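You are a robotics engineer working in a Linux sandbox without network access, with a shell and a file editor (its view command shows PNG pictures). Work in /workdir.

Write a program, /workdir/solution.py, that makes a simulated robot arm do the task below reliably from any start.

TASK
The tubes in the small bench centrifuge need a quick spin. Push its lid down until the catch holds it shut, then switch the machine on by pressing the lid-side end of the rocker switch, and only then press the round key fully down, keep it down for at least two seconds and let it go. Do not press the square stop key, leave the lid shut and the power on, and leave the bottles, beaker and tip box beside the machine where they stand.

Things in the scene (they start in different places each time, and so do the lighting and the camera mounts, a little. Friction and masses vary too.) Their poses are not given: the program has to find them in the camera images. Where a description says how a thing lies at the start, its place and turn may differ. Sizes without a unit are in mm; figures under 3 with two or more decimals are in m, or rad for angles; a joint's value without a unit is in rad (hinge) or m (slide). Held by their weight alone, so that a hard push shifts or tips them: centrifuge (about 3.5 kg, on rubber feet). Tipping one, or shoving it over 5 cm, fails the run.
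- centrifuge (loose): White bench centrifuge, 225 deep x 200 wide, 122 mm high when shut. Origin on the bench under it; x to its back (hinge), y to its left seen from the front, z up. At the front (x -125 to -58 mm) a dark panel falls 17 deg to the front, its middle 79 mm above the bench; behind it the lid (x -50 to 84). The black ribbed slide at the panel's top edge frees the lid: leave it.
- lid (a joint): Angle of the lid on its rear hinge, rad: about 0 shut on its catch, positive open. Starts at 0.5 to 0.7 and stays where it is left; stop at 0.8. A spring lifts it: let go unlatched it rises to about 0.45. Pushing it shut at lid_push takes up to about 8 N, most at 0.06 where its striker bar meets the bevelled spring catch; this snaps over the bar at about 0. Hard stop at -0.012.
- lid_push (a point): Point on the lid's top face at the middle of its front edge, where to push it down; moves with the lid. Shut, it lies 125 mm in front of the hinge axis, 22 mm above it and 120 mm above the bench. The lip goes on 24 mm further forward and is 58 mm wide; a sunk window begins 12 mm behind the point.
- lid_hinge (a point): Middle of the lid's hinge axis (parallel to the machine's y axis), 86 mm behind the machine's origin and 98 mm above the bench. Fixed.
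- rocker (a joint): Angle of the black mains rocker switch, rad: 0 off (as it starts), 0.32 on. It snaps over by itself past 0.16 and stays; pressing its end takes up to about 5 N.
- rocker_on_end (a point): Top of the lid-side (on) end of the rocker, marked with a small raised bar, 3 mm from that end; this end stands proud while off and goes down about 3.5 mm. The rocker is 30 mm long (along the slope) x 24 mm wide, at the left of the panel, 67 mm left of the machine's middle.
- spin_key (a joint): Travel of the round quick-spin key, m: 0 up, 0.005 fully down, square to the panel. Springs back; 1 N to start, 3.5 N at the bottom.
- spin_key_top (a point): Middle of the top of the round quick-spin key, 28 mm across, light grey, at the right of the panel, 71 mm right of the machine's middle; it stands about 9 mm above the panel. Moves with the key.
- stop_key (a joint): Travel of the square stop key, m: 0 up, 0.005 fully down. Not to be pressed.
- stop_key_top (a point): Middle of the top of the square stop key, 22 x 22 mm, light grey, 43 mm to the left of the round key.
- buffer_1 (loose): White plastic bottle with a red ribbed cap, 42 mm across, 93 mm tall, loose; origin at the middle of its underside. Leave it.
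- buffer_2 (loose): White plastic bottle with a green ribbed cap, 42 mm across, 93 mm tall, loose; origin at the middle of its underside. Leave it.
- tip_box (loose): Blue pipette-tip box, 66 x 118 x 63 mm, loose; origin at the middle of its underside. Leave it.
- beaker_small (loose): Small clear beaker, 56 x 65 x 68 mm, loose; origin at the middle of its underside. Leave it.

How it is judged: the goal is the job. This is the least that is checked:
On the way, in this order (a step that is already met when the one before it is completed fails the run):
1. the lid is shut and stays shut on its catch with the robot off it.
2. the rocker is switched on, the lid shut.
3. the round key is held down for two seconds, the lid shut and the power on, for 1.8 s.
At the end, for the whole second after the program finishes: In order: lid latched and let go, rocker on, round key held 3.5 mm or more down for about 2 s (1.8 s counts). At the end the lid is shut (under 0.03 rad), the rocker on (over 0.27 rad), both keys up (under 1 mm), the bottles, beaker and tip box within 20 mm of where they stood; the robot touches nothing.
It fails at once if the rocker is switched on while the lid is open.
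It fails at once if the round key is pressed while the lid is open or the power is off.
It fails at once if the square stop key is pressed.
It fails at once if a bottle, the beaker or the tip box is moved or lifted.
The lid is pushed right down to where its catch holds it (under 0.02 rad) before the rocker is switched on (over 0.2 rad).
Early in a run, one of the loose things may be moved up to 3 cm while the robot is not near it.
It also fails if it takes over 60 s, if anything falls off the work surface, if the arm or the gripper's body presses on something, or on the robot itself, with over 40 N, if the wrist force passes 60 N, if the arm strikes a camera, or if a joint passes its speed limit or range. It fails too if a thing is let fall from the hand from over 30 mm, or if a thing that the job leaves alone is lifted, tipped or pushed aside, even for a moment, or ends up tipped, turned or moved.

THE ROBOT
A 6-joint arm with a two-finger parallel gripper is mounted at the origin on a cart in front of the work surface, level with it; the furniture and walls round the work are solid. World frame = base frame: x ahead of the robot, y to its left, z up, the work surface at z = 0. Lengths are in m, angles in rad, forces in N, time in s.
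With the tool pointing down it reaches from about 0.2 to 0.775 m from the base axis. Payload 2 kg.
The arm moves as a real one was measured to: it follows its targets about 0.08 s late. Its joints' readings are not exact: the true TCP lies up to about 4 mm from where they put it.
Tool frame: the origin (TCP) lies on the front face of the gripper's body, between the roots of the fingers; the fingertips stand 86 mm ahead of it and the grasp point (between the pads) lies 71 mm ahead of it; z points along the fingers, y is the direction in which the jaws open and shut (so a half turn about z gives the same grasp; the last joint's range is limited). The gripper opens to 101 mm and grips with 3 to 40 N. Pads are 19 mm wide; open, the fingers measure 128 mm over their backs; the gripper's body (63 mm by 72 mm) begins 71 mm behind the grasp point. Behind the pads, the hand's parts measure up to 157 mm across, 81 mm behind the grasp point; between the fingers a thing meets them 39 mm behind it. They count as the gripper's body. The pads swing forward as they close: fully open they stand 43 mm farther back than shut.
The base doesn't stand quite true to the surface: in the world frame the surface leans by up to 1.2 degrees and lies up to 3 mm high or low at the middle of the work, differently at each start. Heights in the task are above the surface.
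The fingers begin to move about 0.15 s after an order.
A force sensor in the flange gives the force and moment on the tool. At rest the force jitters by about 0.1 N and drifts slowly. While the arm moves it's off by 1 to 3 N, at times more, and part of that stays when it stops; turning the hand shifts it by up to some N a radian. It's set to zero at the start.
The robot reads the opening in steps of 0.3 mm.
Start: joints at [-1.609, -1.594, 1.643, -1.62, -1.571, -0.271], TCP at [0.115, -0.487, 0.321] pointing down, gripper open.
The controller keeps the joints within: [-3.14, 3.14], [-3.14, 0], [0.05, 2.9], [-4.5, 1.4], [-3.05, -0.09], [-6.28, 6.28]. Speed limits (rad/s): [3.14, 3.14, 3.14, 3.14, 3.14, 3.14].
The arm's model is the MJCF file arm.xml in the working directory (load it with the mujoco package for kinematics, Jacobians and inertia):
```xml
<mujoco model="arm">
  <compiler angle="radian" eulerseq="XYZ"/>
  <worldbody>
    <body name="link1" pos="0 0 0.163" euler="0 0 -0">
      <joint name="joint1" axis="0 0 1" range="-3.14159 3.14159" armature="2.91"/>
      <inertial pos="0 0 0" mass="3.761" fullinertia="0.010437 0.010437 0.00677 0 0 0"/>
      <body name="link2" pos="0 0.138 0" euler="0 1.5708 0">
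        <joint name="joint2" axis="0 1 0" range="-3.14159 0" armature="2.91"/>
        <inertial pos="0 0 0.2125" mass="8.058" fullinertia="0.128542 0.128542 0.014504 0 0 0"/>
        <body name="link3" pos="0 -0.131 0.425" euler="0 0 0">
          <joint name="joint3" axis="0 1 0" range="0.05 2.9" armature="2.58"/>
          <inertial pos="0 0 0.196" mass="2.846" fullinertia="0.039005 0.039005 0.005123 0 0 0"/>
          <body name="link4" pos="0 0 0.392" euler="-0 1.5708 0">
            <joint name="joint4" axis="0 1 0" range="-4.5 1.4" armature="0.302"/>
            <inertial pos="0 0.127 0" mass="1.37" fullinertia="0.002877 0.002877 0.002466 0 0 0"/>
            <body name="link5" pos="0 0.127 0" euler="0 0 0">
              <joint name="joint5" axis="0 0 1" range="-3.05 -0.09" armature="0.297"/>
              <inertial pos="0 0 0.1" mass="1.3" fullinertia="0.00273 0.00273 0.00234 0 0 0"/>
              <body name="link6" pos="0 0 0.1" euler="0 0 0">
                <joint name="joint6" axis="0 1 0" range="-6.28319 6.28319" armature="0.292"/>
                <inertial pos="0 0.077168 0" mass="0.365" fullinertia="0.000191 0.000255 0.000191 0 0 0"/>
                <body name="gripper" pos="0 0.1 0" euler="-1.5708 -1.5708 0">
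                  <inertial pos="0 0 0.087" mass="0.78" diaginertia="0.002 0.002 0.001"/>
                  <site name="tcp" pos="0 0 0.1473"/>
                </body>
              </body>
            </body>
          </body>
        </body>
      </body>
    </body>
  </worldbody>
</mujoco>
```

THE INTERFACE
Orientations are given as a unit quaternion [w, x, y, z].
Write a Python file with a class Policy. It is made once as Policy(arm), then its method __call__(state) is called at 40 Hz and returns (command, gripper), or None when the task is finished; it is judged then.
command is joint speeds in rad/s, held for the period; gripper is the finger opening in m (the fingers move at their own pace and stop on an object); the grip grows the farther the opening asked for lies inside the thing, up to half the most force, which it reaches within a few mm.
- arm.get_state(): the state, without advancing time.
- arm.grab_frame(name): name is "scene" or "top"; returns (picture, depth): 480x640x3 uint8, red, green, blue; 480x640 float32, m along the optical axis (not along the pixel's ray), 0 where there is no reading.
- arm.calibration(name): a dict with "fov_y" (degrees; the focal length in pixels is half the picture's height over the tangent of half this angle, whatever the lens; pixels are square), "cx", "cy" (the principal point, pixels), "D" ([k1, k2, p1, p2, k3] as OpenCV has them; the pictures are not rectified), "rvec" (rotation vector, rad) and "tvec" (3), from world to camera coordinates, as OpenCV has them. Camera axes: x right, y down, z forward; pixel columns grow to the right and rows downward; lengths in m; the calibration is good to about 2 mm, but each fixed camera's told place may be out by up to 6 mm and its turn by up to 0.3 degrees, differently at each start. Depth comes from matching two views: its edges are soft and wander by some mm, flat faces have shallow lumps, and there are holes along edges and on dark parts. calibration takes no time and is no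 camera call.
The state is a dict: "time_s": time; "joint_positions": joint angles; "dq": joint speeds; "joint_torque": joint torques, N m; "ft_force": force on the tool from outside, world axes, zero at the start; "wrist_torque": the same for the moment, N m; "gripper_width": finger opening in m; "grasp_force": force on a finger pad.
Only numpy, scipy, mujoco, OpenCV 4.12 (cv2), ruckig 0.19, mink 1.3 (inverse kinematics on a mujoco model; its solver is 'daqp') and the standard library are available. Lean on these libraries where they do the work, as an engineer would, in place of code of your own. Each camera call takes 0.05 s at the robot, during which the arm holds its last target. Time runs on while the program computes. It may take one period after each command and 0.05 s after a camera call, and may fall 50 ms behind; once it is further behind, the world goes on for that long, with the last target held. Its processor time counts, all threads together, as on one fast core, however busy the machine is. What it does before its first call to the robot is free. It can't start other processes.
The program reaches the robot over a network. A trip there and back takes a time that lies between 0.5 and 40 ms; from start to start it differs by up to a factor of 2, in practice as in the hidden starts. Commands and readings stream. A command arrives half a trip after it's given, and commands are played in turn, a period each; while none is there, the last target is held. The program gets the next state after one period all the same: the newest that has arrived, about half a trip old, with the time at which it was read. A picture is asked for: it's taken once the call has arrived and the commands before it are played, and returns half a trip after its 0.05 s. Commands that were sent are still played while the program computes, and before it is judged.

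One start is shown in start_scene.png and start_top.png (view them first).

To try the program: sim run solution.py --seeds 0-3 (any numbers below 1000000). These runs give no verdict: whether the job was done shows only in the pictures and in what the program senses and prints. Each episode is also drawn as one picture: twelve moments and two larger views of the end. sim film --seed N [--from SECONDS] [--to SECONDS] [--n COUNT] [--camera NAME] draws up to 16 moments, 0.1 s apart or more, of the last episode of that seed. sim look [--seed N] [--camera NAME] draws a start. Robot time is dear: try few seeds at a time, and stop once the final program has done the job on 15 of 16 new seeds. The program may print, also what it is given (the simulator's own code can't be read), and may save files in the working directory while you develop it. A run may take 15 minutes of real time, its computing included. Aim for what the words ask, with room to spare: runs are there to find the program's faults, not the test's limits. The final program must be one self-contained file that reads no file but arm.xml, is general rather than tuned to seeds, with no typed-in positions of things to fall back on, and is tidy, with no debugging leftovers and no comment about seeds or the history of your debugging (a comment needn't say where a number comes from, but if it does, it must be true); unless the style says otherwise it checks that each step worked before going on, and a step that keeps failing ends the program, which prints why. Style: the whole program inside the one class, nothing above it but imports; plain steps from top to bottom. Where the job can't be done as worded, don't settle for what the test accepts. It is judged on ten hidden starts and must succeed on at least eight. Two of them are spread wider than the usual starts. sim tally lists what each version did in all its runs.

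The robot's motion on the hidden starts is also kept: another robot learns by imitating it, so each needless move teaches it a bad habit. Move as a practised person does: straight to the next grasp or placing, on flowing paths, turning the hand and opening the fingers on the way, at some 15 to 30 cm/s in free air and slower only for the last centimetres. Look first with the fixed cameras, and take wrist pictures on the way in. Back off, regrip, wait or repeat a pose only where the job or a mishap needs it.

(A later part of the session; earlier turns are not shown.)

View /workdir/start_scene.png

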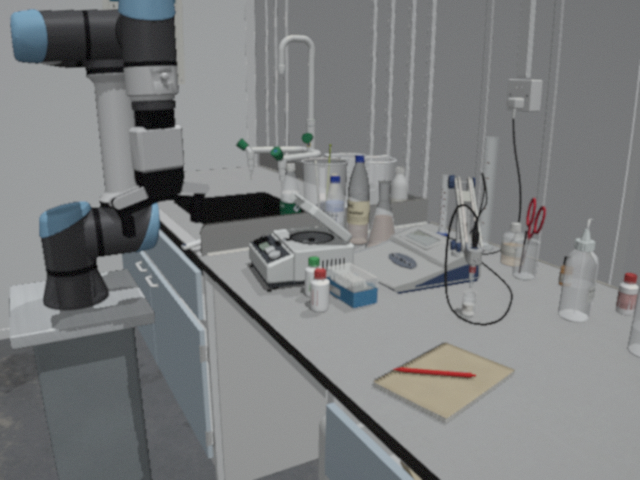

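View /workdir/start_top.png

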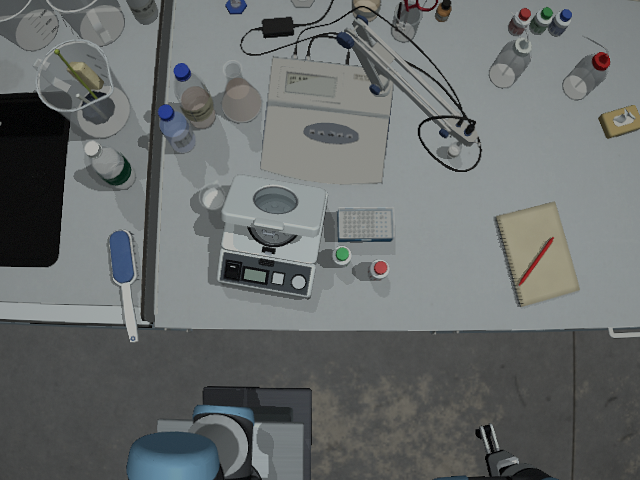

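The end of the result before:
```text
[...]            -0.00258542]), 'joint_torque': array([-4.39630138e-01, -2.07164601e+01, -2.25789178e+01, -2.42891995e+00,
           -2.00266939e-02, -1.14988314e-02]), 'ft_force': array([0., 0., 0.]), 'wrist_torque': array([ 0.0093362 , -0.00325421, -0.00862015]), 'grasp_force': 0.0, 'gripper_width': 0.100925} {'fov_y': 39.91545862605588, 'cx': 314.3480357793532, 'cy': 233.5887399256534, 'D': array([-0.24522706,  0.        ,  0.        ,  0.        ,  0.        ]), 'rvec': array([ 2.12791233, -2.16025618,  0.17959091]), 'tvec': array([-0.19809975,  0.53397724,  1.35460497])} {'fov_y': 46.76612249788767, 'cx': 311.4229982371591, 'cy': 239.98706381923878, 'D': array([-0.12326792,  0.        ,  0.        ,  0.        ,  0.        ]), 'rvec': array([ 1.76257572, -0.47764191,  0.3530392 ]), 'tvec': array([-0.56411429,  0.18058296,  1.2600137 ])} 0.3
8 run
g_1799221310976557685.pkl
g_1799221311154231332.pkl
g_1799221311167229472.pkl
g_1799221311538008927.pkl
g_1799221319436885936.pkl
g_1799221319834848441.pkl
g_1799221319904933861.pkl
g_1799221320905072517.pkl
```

```bash
cd /workdir; cat > lib.py <<'E'
import numpy as np, cv2, pickle, glob
def load():
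    return [pickle.load(open(f,'rb')) for f in sorted(glob.glob('/workdir/data/g_*.pkl'))]
def K(c):
    f=240/np.tan(np.radians(c['fov_y'])/2); return np.array([[f,0,c['cx']],[0,f,c['cy']],[0,0,1]])
def cloud(dep,c):
    u,v=np.meshgrid(np.arange(640.),np.arange(480.))
    r=cv2.undistortPointsIter(np.stack([u,v],-1).reshape(-1,1,2),K(c),c['D'],None,None,(3,20,1e-6)).reshape(480,640,2)
    P=np.dstack([r*dep[...,None],dep]); R=cv2.Rodrigues(c['rvec'])[0]
    return (P-c['tvec'])@R
def proj(P,c):
    return cv2.projectPoints(np.asarray(P,float).reshape(-1,3),c['rvec'],c['tvec'],K(c),c['D'])[0].reshape(-1,2)
E
cat > v1.py <<'E'
from lib import *
D=load(); rows=[]
for d in D[:4]:
    im,dep=d['top'][0]; c=d['top_cal']; P=cloud(dep,c)
    print(-cv2.Rodrigues(c['rvec'])[0].T@c['tvec'], np.std(d['top'][0][1][300:310,400:420]-d['top'][1][1][300:310,400:420]), np.std(P[280:300,380:470,2]))
    s=np.s_[160:320,180:360]
    z=cv2.applyColorMap(np.clip((P[...,2]+.01)/.22*255,0,255).astype(np.uint8),cv2.COLORMAP_TURBO); z[dep==0]=0
    rows.append(np.vstack([cv2.resize(im[s][...,::-1],None,fx=3,fy=3,interpolation=cv2.INTER_CUBIC),cv2.resize(z[s],None,fx=3,fy=3,interpolation=0)]))
cv2.imwrite('a.png',np.hstack(rows))
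rows=[]
for d in D[:4]:
    im,dep=d['scene'][0]; c=d['scene_cal']; P=cloud(dep,c)
    print(-cv2.Rodrigues(c['rvec'])[0].T@c['tvec'])
    s=np.s_[180:320,220:400]
    z=cv2.applyColorMap(np.clip((P[...,2]+.01)/.22*255,0,255).astype(np.uint8),cv2.COLORMAP_TURBO); z[dep==0]=0
    rows.append(np.vstack([cv2.resize(im[s][...,::-1],None,fx=3,fy=3,interpolation=cv2.INTER_CUBIC),cv2.resize(z[s],None,fx=3,fy=3,interpolation=0)]))
cv2.imwrite('b.png',np.hstack(rows))
E
python v1.py
```

View /workdir/a.png

View /workdir/b.png

```text
[ 0.34797505 -0.17480194  1.43003049] 0.14183632 0.0891450974496997
[ 0.29710195 -0.1926519   1.44402663] 0.004512118 0.1328719112949896
[ 0.30546941 -0.20408265  1.45432263] 0.14469202 0.07678463465081456
[ 0.32503883 -0.18164152  1.43430982] 0.10064003 0.03392265602799512
[-0.04469552 -1.28835108  0.50675022]
[-0.07411348 -1.29876007  0.48559916]
[-0.0755729  -1.31442006  0.48364919]
[-0.06900329 -1.31273806  0.48377519]
```

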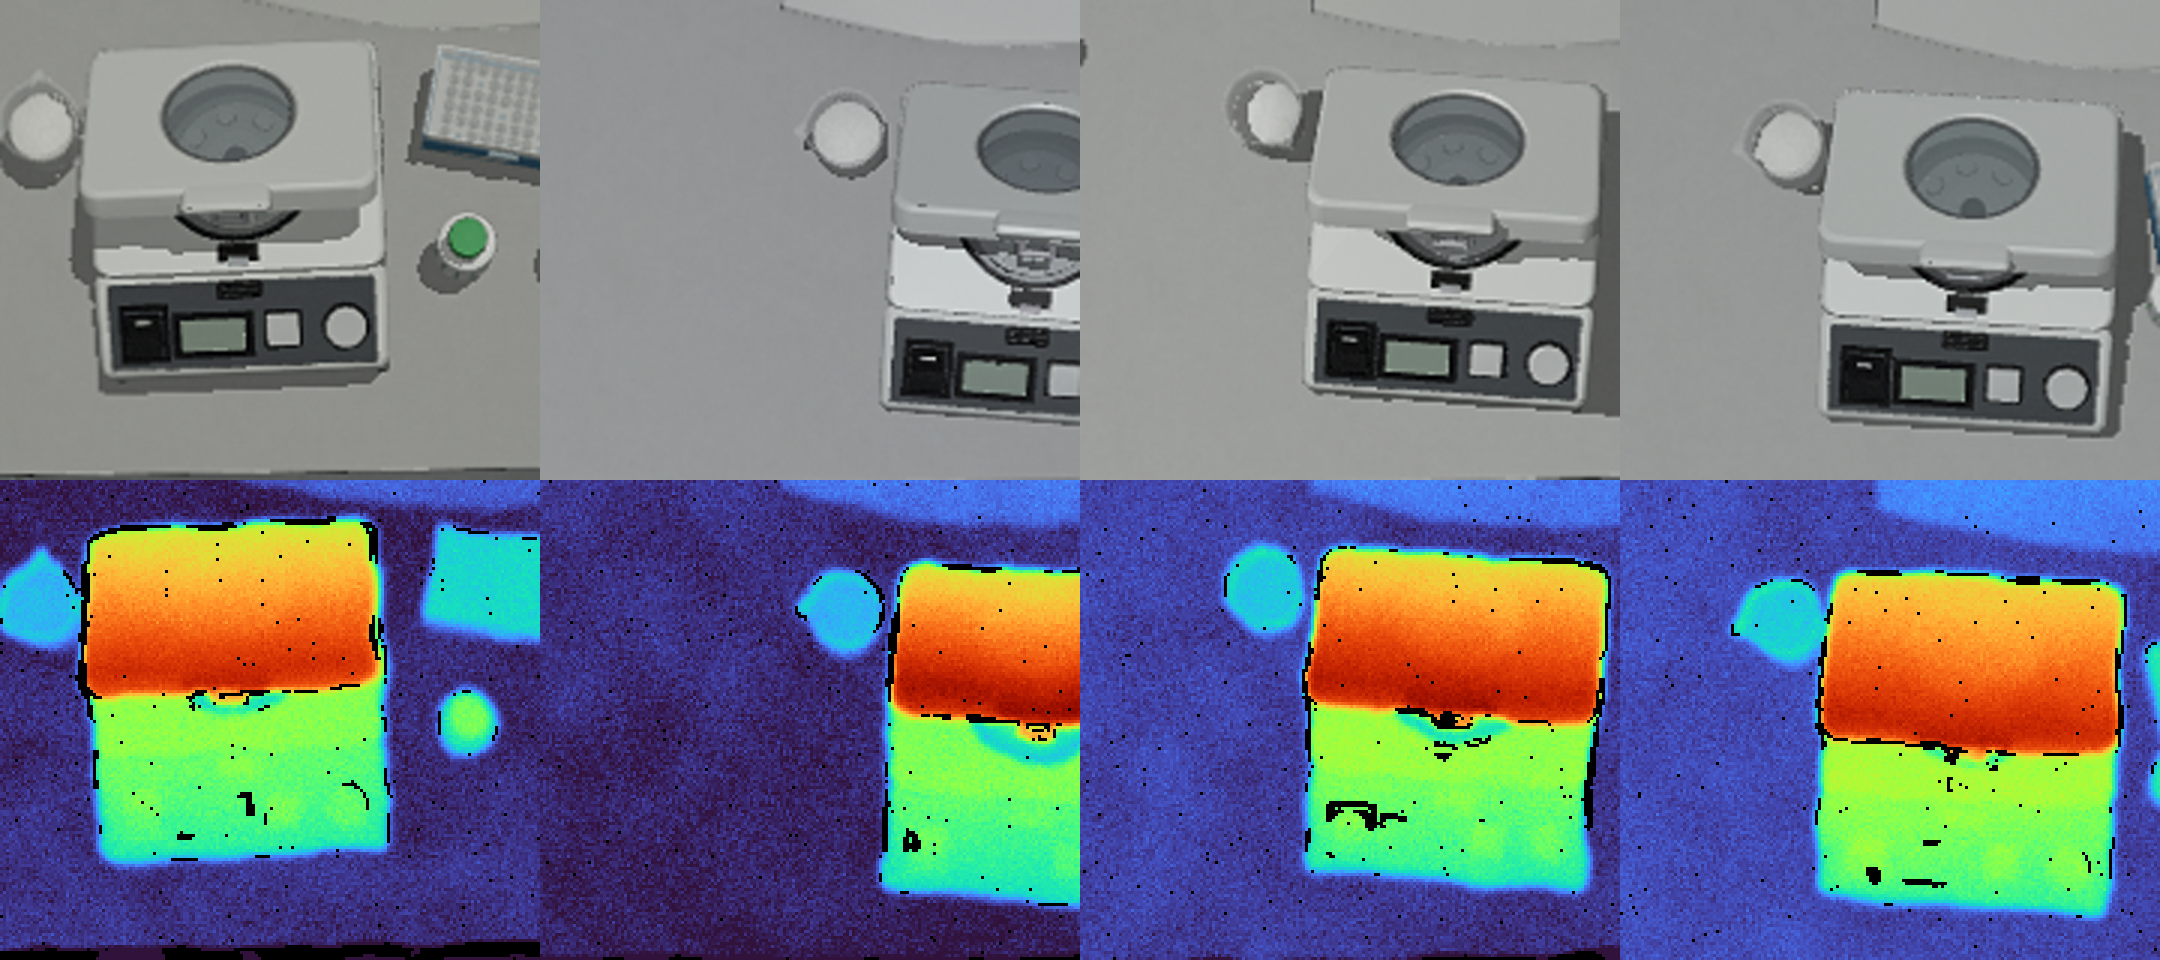

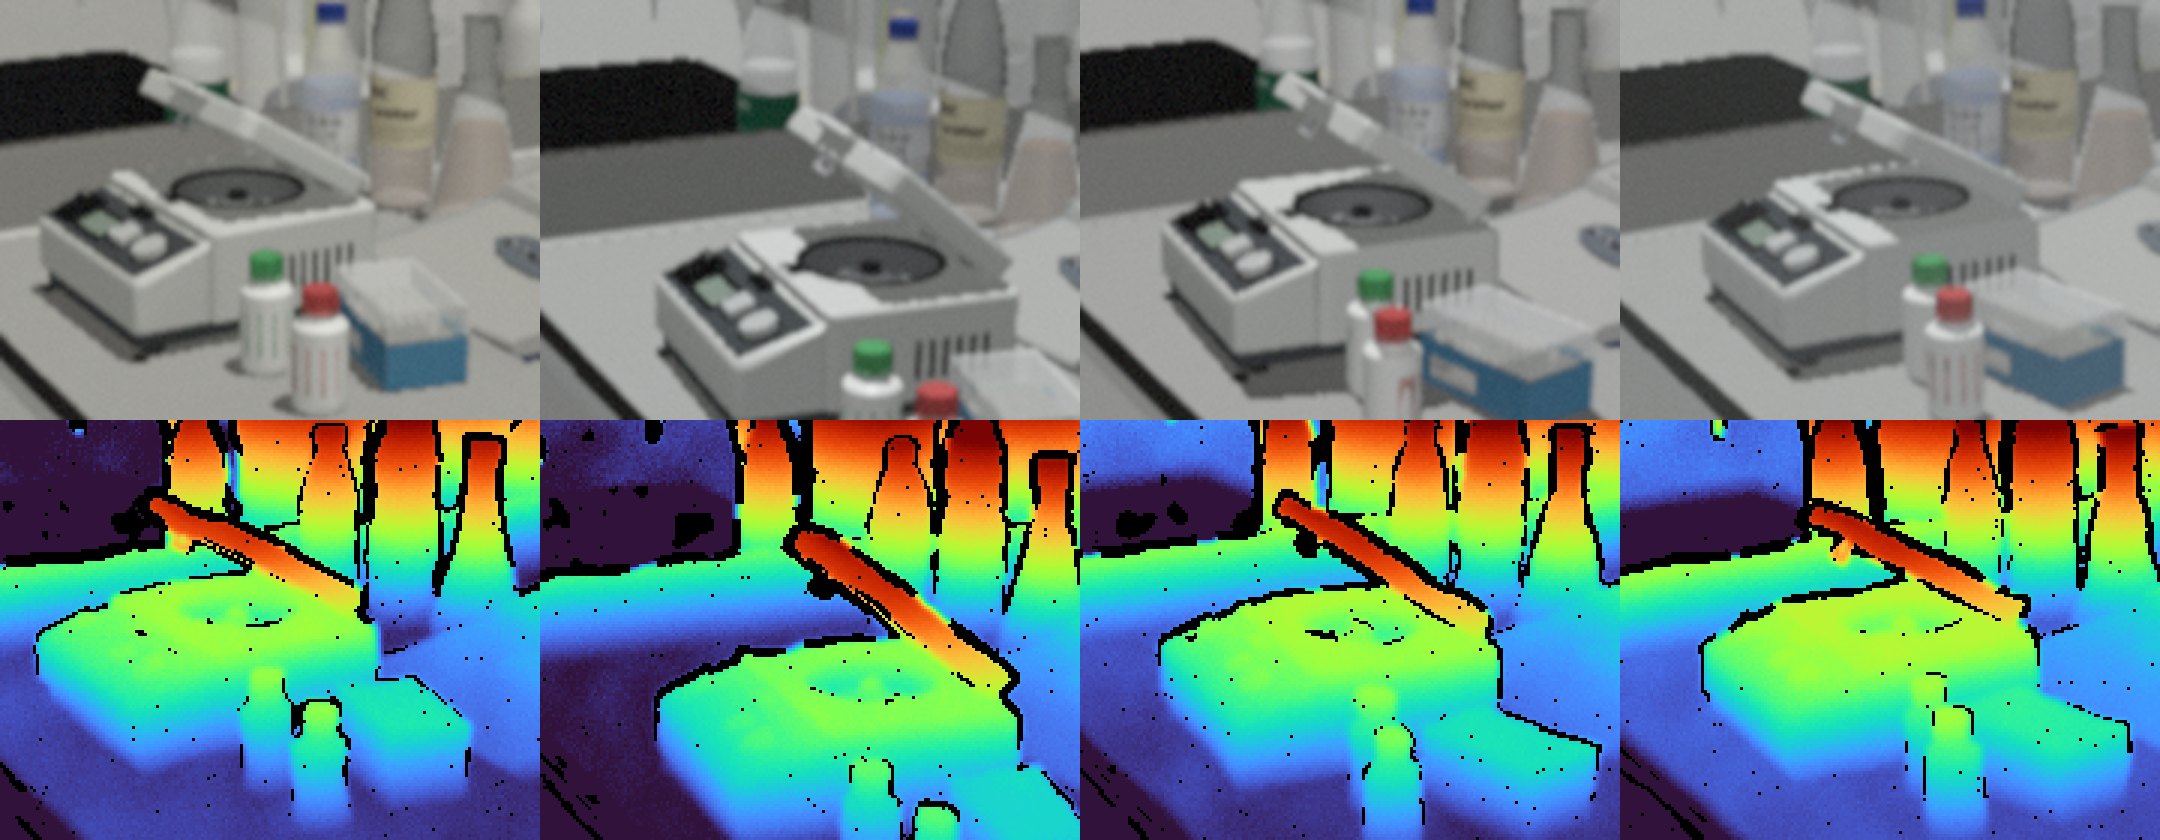

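```bash
cd /workdir; cat > v2.py <<'E'
from lib import *
D=load(); rows=[];rows2=[]
sl=np.radians(17)
def onplane(px,c,z):
    r=np.append(cv2.undistortPoints(np.array(px,float).reshape(1,1,2),K(c),c['D']).ravel(),1); R=cv2.Rodrigues(c['rvec'])[0]
    o=-R.T@c['tvec']; d=R.T@r; return o+d*(z-o[2])/d[2]
acc=[];accz=[];accs=[]
for d in D:
    im,dep=d['top'][0]; c=d['top_cal']; P=cloud(dep,c)
    g=cv2.cvtColor(im,cv2.COLOR_RGB2GRAY)
    n,l,st,ce=cv2.connectedComponentsWithStats((g>105).astype(np.uint8),connectivity=4)
    b=[]
    for i in range(1,n):
        m=(l==i)&(dep>0)
        if 60<st[i,4]<400 and m.sum()>20:
            z=np.median(P[m][:,2]); p=onplane(ce[i],c,z)
            if .06<z<.11 and .3<p[0]<.6 and abs(p[1])<.3: b.append((p[1],p,st[i,4],np.median(g[m])))
    b.sort(key=lambda t:t[0]); print([(np.round(t[1]*1e3,1).tolist(),int(t[2]),int(t[3])) for t in b], np.percentile(g,[50,90]))
    # bench
    m=(dep>0)&(abs(P[...,2])<.015)&(P[...,0]>.36)&(P[...,0]<.7)&(abs(P[...,1])<.4)
    A=np.c_[P[m][:,:2],np.ones(m.sum())]; co=np.linalg.lstsq(A,P[m][:,2],rcond=None)[0]
    print('   bench',np.degrees(co[:2]), 'key h',b[0][1][2]-co@[*b[0][1][:2],1])
    k=b[0][1]; ey=b[1][1]-k; ey[2]=0; ey/=np.linalg.norm(ey); ex=np.cross(ey,[0,0,1])
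    R=np.c_[ex,ey,[0,0,1]]
    Q=(P-k)@R+[0,-.071,0]; Q[...,2]=P[...,2]-(P[...,0]*co[0]+P[...,1]*co[1]+co[2])
    accz.append(Q[(dep>0)&(abs(Q[...,1])<.11)&(Q[...,0]>-.06)&(Q[...,0]<.22)])
    s,y=np.meshgrid(np.arange(.06,-.05,-.00025),np.arange(.11,-.11,-.00025),indexing='ij')
    M=np.stack([s*np.cos(sl),y+.071,s*np.sin(sl)],-1)
    uv=proj(M@R.T+k,c).reshape(*s.shape,2).astype(np.float32)
    rows.append(cv2.remap(im[...,::-1].copy(),uv[...,0],uv[...,1],cv2.INTER_CUBIC))
    uv=proj(M@R.T+k,d['scene_cal']).reshape(*s.shape,2).astype(np.float32)
    rows2.append(cv2.remap(d['scene'][0][0][...,::-1].copy(),uv[...,0],uv[...,1],cv2.INTER_CUBIC))
cv2.imwrite('a.png',np.hstack([np.vstack(rows[:4]),np.vstack(rows2[:4])]))
E
python v2.py; python -c "import matplotlib"
```

View /workdir/a.png

```text
[([443.9, -144.4, 83.4], 137, 160), ([442.8, -101.6, 86.9], 108, 161), ([440.1, -53.1, 78.7], 202, 118)] [130. 147.]
   bench [-0.60738804 -0.37206164] key h 0.08438021440903727
[([415.5, -262.8, 78.9], 101, 167), ([499.4, -243.9, 61.2], 217, 149), ([418.5, -214.9, 71.9], 203, 125)] [128. 151.]
   bench [ 0.8412098  -0.37671892] key h 0.08236873459746094
[([430.4, -222.5, 83.8], 133, 169), ([435.0, -179.6, 86.2], 106, 170), ([438.1, -131.8, 79.9], 207, 126)] [126. 157.]
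   bench [0.25556578 0.39020474] key h 0.08280913981697967
[([433.3, -198.0, 89.8], 140, 163), ([435.7, -155.5, 90.4], 109, 165), ([436.9, -107.2, 84.8], 209, 122)] [129. 152.]
   bench [-0.18856459  0.25930254] key h 0.08496375652385788
[([432.1, -177.2, 84.2], 137, 181), ([440.5, -134.8, 86.2], 105, 182), ([448.9, -87.4, 78.2], 219, 136)] [140. 160.]
   bench [-0.43322503 -0.65211111] key h 0.08335570404998231
[([419.8, -252.9, 91.2], 134, 157), ([423.5, -209.8, 89.8], 101, 158), ([425.2, -162.1, 83.5], 194, 118)] [121. 144.]
   bench [-0.56905646 -0.39280656] key h 0.08518487577209073
[([428.0, -148.4, 81.7], 130, 175), ([438.0, -106.7, 85.4], 102, 175), ([448.1, -59.6, 78.7], 203, 130)] [133. 156.]
   bench [-0.00550514  0.50638746] key h 0.08280038509870133
[([434.0, -115.4, 83.7], 136, 155), ([446.5, -74.2, 85.5], 101, 156), ([459.2, -27.7, 80.5], 198, 113)] [121. 140.]
   bench [0.58455592 0.54669928] key h 0.0841145005422057
Traceback (most recent call last):
  File "<string>", line 1, in <module>
    import matplotlib
ModuleNotFoundError: No module named 'matplotlib'
```

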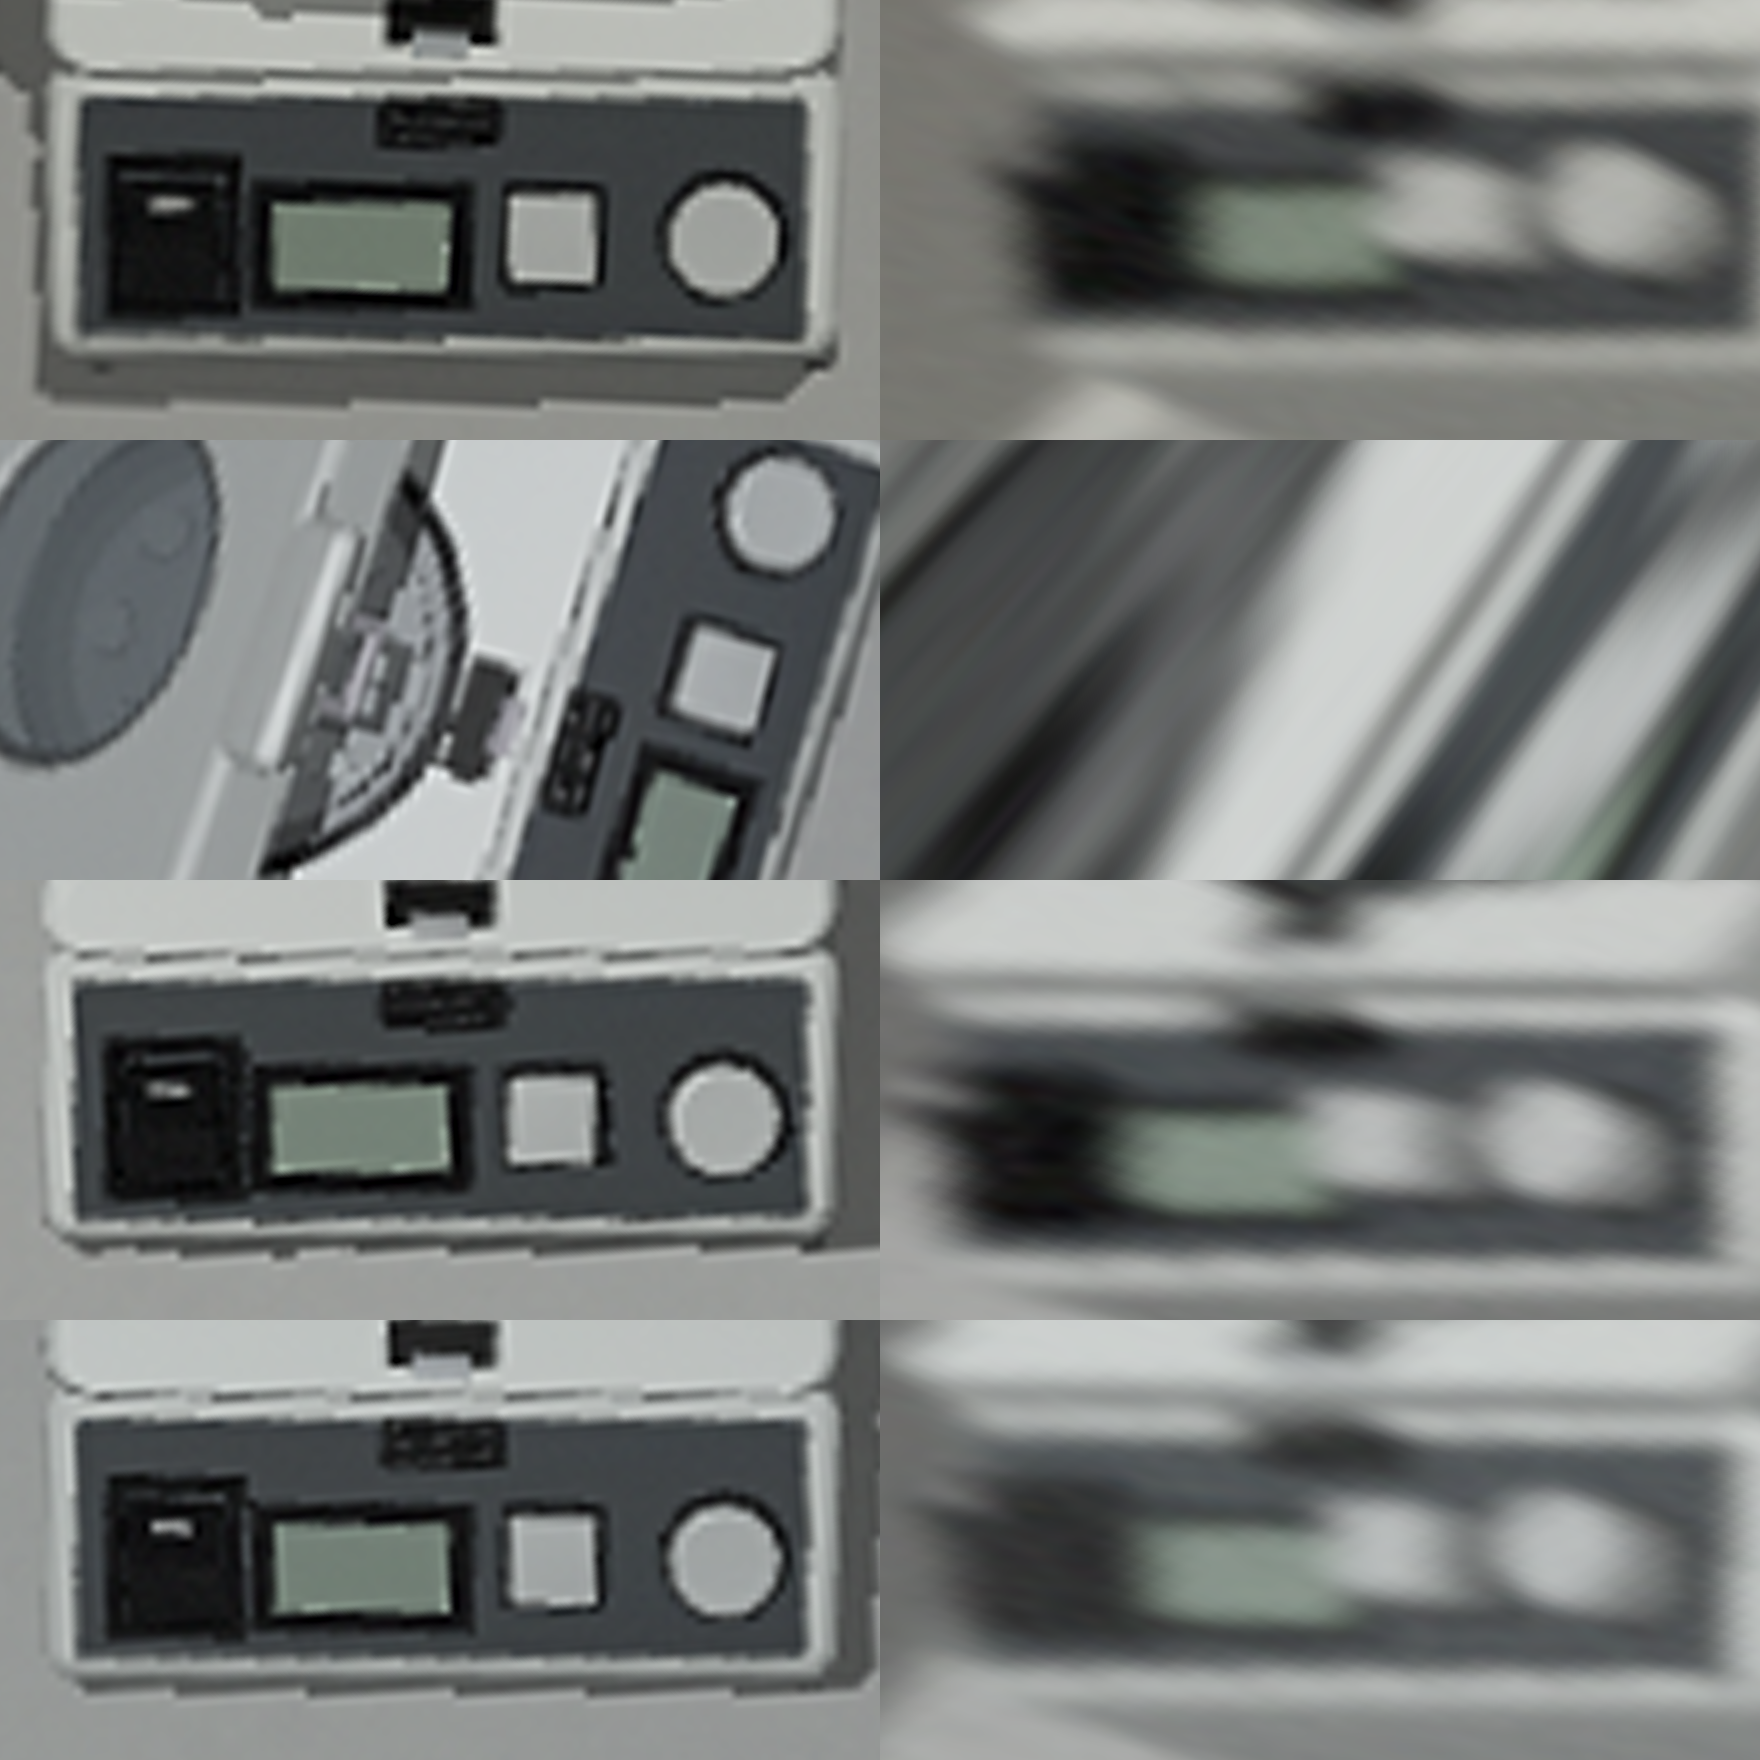

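```bash
cd /workdir; cat > v3.py <<'E'
from lib import *
from scipy.optimize import least_squares
D=load(); sl=np.radians(17)
Rp=np.array([[np.cos(sl),0,-np.sin(sl)],[0,1,0],[np.sin(sl),0,np.cos(sl)]]); op=np.array([-.0915,0,.079])
def Rz(a): return cv2.Rodrigues(np.array([0,0,a],float))[0]
s,y=np.meshgrid(np.arange(-.033,.0331,.001),np.arange(-.095,.0951,.001),indexing='ij')
g=np.full(s.shape,175.);n=0*s
g[(abs(s)<.030)&(abs(y)<.091)]=70
g[(abs(s+.004)<.02)&(abs(y-.067)<.0165)]=20
g[(abs(s+.006)<.0155)&(abs(y-.02)<.027)]=20
g[(abs(s+.006)<.0115)&(abs(y-.02)<.023)]=125
g[(abs(s-.024)<.006)&(abs(y)<.016)]=30
for m in ((abs(s+.004)<.011)&(abs(y+.028)<.011), np.hypot(s+.004,y+.071)<.014): g[m]=170;n[m]=.009
g=cv2.GaussianBlur(g,(0,0),1.2).ravel(); M=np.stack([s,y,n],-1).reshape(-1,3)@Rp.T+op
init=[(443.9,-144.4,-1),(411,-305,-5),(430.4,-222.5,-5),(433.3,-198,-3),(432.1,-177.2,-11),(419.8,-252.9,-4),(428,-148.4,-13),(434,-115.4,-16)]
def samp(I,uv): 
    from scipy.ndimage import map_coordinates
    return map_coordinates(I,uv[:,::-1].T,order=1)
tex=[];cl=[];cs=[];poses=[]
for d,i in zip(D,init):
    im,dep=d['top'][0]; c=d['top_cal']; P=cloud(dep,c)
    G=cv2.GaussianBlur(cv2.cvtColor(im,cv2.COLOR_RGB2GRAY).astype(np.float32),(0,0),.6)
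    m=(dep>0)&(abs(P[...,2])<.015)&(P[...,0]>.36)&(P[...,0]<.7)&(abs(P[...,1]+.15)<.3)
    for _ in range(3):
        co=np.linalg.lstsq(np.c_[P[m][:,:2],np.ones(m.sum())],P[m][:,2],rcond=None)[0]; m&=abs(P[...,2]-P[...,:2]@co[:2]-co[2])<.006
    T=cv2.Rodrigues(np.array([co[1],-co[0],0]))[0]
    def pose(p): return T@Rz(p[2]),np.array([p[0],p[1],co@[p[0],p[1],1]])
    a=np.radians(i[2]); p0=np.r_[np.array(i[:2])/1e3-(Rz(a)@[-.098,-.071,0])[:2],a]
    def f(p):
        R,t=pose(p); v=samp(G,proj(M@R.T+t,c)); return (v-v.mean())/v.std()-(g-g.mean())/g.std()
    r=least_squares(f,p0,x_scale=[.001,.001,.01],diff_step=1e-4); print(r.x,1-np.mean(r.fun**2)/2)
    R,t=pose(r.x); poses.append((R,t))
    S,Y=np.meshgrid(np.arange(.05,-.05,-.0002),np.arange(.11,-.11,-.0002),indexing='ij')
    uv=proj((np.stack([S,Y,0*S],-1).reshape(-1,3)@Rp.T+op)@R.T+t,c).reshape(*S.shape,2).astype(np.float32)
    tex.append(cv2.remap(im[...,::-1].copy(),uv[...,0],uv[...,1],cv2.INTER_CUBIC))
    for k in range(3):
        dep=d['top'][k][1]; cl.append(((cloud(dep,c)-t)@R)[dep>0])
        dep=d['scene'][k][1]; cs.append(((cloud(dep,d['scene_cal'])-t)@R)[dep>0])
pickle.dump(poses,open('data/poses.pkl','wb'))
def plot(Q,a,b):
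    I=np.zeros((720,1100),np.float32); u=((Q[:,a]+.14)*4000).astype(int); v=(700-Q[:,b]*3000).astype(int)
    m=(u>=0)&(u<1100)&(v>=0)&(v<720); np.add.at(I,(v[m],u[m]),1); I=cv2.GaussianBlur(I,(0,0),1); I=np.clip(I/np.percentile(I[I>0],97)*255,0,255).astype(np.uint8)
    I=cv2.cvtColor(I,8)
    for x in range(-140,140,20): I[:,(x+140)*4]=(0,90,0); cv2.putText(I,str(x),((x+140)*4,12),0,.4,(0,255,255))
    for z in range(0,230,20): I[700-z*3]=(0,90,0); cv2.putText(I,str(z),(0,700-z*3),0,.4,(0,255,255))
    return I
Q=np.vstack(cl); Qs=np.vstack(cs[:3]); 
cv2.imwrite('a.png',np.vstack([np.hstack([np.mean(tex,0).astype(np.uint8)]*2),np.hstack([plot(Q[abs(Q[:,1]+.049)<.004],0,2),plot(Q[abs(Q[:,1]-.067)<.006],0,2)]),np.hstack([plot(np.vstack(cl[:3])[abs(np.vstack(cl[:3])[:,1])<.02],0,2),plot(Qs[abs(Qs[:,0])<.1],1,2)])]))
Z=(Q-op)@Rp
for yy in (.067,.02,-.028,-.049,-.071):
    print(yy,[round(1e3*np.median(Z[(abs(Z[:,1]-yy)<.004)&(abs(Z[:,0]-x)<.002)&(abs(Z[:,2])<.03),2]),1) for x in np.arange(-.028,.03,.004)])
E
python v3.py
```

View /workdir/a.png

```text
[ 0.53803343 -0.07055186  0.02348944] 0.9557249519207907
[ 0.51625045 -0.24304702 -0.08813128] 0.9527486788595494
[ 0.5347865  -0.15981014 -0.09804312] 0.9560121205493896
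[ 0.53402976 -0.13113853 -0.05423808] 0.9627133615029615
[ 0.54088893 -0.12658659 -0.19883902] 0.9507556161971852
[ 0.52126684 -0.1880412  -0.06834611] 0.9439251687617195
[ 0.53930044 -0.10029211 -0.23396526] 0.954115328174712
[ 0.54874576 -0.07393516 -0.29651634] 0.9487407627048126
0.067 [np.float64(-1.3), np.float64(2.1), np.float64(4.0), np.float64(6.1), np.float64(7.2), np.float64(8.0), np.float64(8.9), np.float64(9.8), np.float64(10.7), np.float64(10.0), np.float64(5.4), np.float64(2.6), np.float64(1.7), np.float64(1.8), np.float64(0.9)]
0.02 [np.float64(-0.2), np.float64(0.5), np.float64(1.1), np.float64(1.9), np.float64(1.9), np.float64(2.0), np.float64(1.6), np.float64(1.2), np.float64(1.1), np.float64(0.4), np.float64(0.4), np.float64(0.1), np.float64(0.2), np.float64(0.0), np.float64(-0.0)]
-0.028 [np.float64(0.3), np.float64(1.3), np.float64(2.2), np.float64(5.2), np.float64(8.3), np.float64(9.8), np.float64(9.3), np.float64(9.7), np.float64(7.3), np.float64(3.8), np.float64(1.1), np.float64(-0.0), np.float64(0.6), np.float64(0.1), np.float64(-0.2)]
-0.049 [np.float64(-0.6), np.float64(0.7), np.float64(0.2), np.float64(0.1), np.float64(0.2), np.float64(0.5), np.float64(-0.0), np.float64(-0.1), np.float64(0.5), np.float64(0.4), np.float64(0.3), np.float64(0.1), np.float64(-0.6), np.float64(-0.4), np.float64(-0.5)]
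-0.071 [np.float64(-0.7), np.float64(0.4), np.float64(2.8), np.float64(6.4), np.float64(8.0), np.float64(8.0), np.float64(8.0), np.float64(8.2), np.float64(8.1), np.float64(6.3), np.float64(1.6), np.float64(-0.0), np.float64(0.1), np.float64(0.2), np.float64(-0.4)]
```

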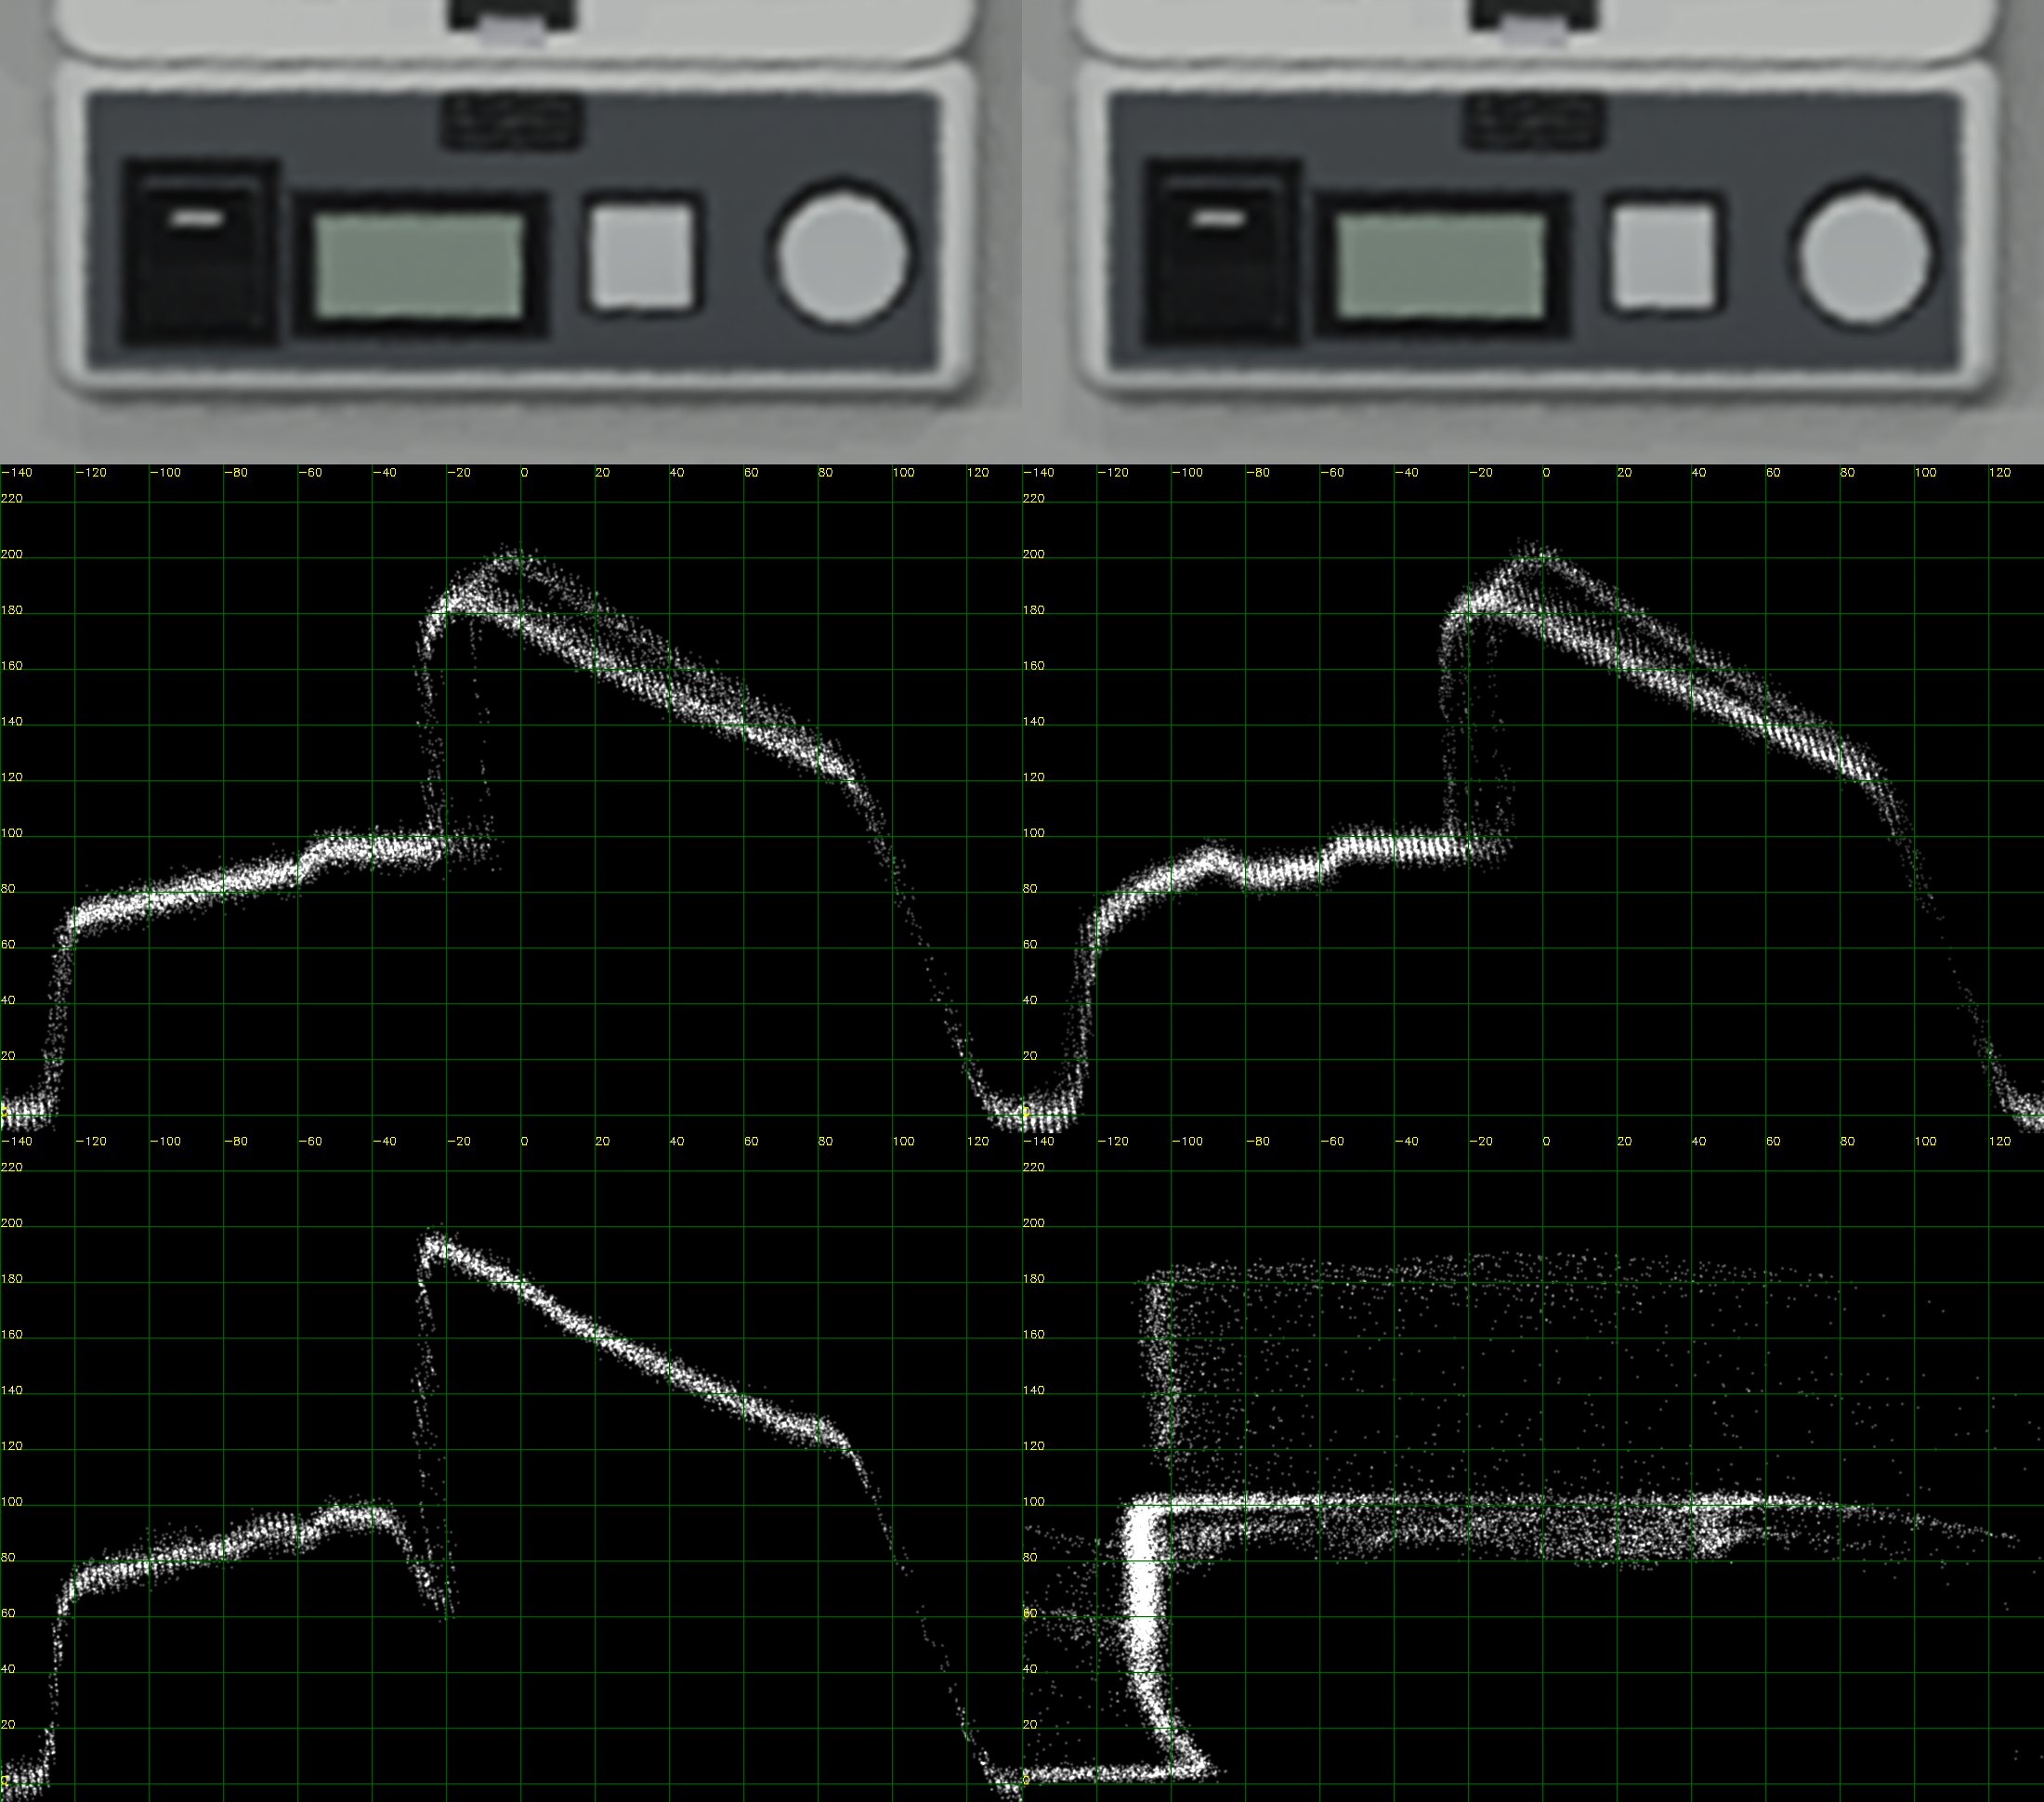

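```bash
cd /workdir; cat > probe.py <<'E'
import numpy as np, pickle, time, mujoco, cv2
from scipy.spatial.transform import Rotation as Ro, Slerp
class Policy:
    def __init__(s, arm):
        s.arm=arm; s.m=mujoco.MjModel.from_xml_path('arm.xml'); s.d=mujoco.MjData(s.m); s.g=s.run(); s.log=[]; s.pics=[]; s.tag=''
        s.poses=pickle.load(open('/workdir/data/poses.pkl','rb'))
    def fk(s,q):
        s.d.qpos[:]=q; mujoco.mj_kinematics(s.m,s.d); mujoco.mj_comPos(s.m,s.d); R=s.d.site_xmat[0].reshape(3,3).copy(); return s.d.site_xpos[0]+R[:,2]*.086,R
    def step(s,p,R):
        q=s.q.copy()
        for _ in range(3):
            a,A=s.fk(q); J=np.zeros((6,6)); mujoco.mj_jac(s.m,s.d,J[:3],J[3:],a,s.m.site_bodyid[0])
            q+=np.linalg.solve(J,np.r_[p-a,Ro.from_matrix(R@A.T).as_rotvec()])
        v=(q-s.q)*40; s.q=q; return v,0.
    def move(s,p,R,T):
        a,A=s.fk(s.q); sl=Slerp([0,1],Ro.from_matrix([A,R]))
        for u in np.linspace(0,1,int(T*40)+1)[1:]:
            u=min(1,u*u*(3-2*u)); yield s.step(a+(p-a)*u,sl(u).as_matrix())
    def wait(s,T):
        for _ in range(int(T*40)): yield np.zeros(6),0.
    def pic(s):
        yield from s.wait(.3)
        s.pics.append(dict(st=s.st,top=s.arm.grab_frame('top'),scene=s.arm.grab_frame('scene')))
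    def press(s,dr,v,F,L):
        f0=s.st['ft_force'].copy(); a,A=s.fk(s.q); x=0
        while x<L and -(s.st['ft_force']-f0)@dr<F:
            x+=v/40; yield s.step(a+dr*x,A)
    def run(s):
        s.q=s.st['joint_positions'].copy(); print(s.fk(s.q))
        cal={n:s.arm.calibration(n) for n in ('top','scene')}
        import lib
        k=int(np.argmin([np.linalg.norm(d['top_cal']['tvec']-cal['top']['tvec']) for d in s.D])); R,t=s.poses[k]
        Ry=lambda a:Ro.from_euler('y',a).as_matrix()
        H=R@np.diag([-1,1,-1.]); A=s.fk(s.q)[1]
        if (Ro.from_euler('z',1.3).apply(A[:,0]))@H[:,0]<0: H=R@np.diag([1,-1,-1.])
        lid=lambda a:t+R@(np.array([.086,0,.098])+Ry(a)@[-.127,0,.022])
        yield from s.move(lid(.7)+[0,0,.04],H,3); yield from s.pic()
        s.tag='lid'; f0=s.st['ft_force'].copy()
        yield from s.move(lid(.72),H,.6)
        for a in np.linspace(.72,.12,70): yield s.step(lid(a),H)
        yield from s.press(-R[:,2],.01,14,.03); yield from s.wait(.3); s.tag='up'
        yield from s.move(lid(0)+[0,0,.02],H,1); yield from s.pic()
        P=R@Ry(-np.radians(17)); o=t+R@[-.0915,0,.079]; H=P@R.T@H
        yield from s.move(o+P@[.007,.067,.04],H,1); yield from s.move(o+P@[.007,.067,.025],H,.5); yield from s.pic(); s.tag='rock'
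        yield from s.press(-P[:,2],.008,9,.03); yield from s.wait(.3); s.tag='up'
        yield from s.move(o+P@[.007,.067,.028],H,.6)
        yield from s.move(o+P@[-.004,-.071,.028],H,1); yield from s.pic(); s.tag='key'
        yield from s.press(-P[:,2],.008,7,.03); yield from s.wait(2); s.tag='up'
        yield from s.move(o+P@[-.004,-.071,.05],H,.6); yield from s.pic()
        pickle.dump(dict(log=s.log,pics=s.pics,cal=cal,pose=(R,t)),open('/workdir/data/p_%d.pkl'%k,'wb'))
    D=[pickle.load(open(f,'rb')) for f in sorted(__import__('glob').glob('/workdir/data/g_*.pkl'))]
    def __call__(s, st):
        s.st=st; r=next(s.g,None)
        s.log.append((s.tag,st,s.fk(s.q)[0],s.fk(st['joint_positions'])[0])); return r
E
sed -i '/import lib/d' probe.py; sim run probe.py --seeds 0-1; ls pics data
```

```text
seed 0: ran (24.86 s)
  peaks (forces smoothed over 0.04 s; joint_speed as a share of its limit): {'wrist_N': 28.02, 'joint_speed': 0.22}
  printed:
    (array([ 0.11535786, -0.48650281,  0.23518873]), array([[ 2.30714568e-01, -9.73021473e-01, -7.10320836e-06],
           [-9.73021473e-01, -2.30714569e-01,  2.96440351e-06],
           [-4.52324193e-06,  6.22764319e-06, -1.00000000e+00]]))
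seed 1: ran (23.76 s)
  peaks (forces smoothed over 0.04 s; joint_speed as a share of its limit): {'wrist_N': 24.55, 'joint_speed': 0.23}
  printed:
    (array([ 0.11535786, -0.48650281,  0.23518873]), array([[ 2.30702892e-01, -9.73024242e-01, -7.10321853e-06],
           [-9.73024242e-01, -2.30702892e-01,  2.96444640e-06],
           [-4.52321127e-06,  6.22769747e-06, -1.00000000e+00]]))
seed 0 drawn, picture: /workdir/pics/film_10_0.png
seed 1 drawn, picture: /workdir/pics/film_10_1.png
2 run
data:
g_1799221310976557685.pkl
g_1799221311154231332.pkl
g_1799221311167229472.pkl
g_1799221311538008927.pkl
g_1799221319436885936.pkl
g_1799221319834848441.pkl
g_1799221319904933861.pkl
g_1799221320905072517.pkl
p_0.pkl
p_3.pkl
poses.pkl

pics:
film_10_0.png
film_10_1.png
look_1.png
look_2.png
look_3.png
look_4.png
```

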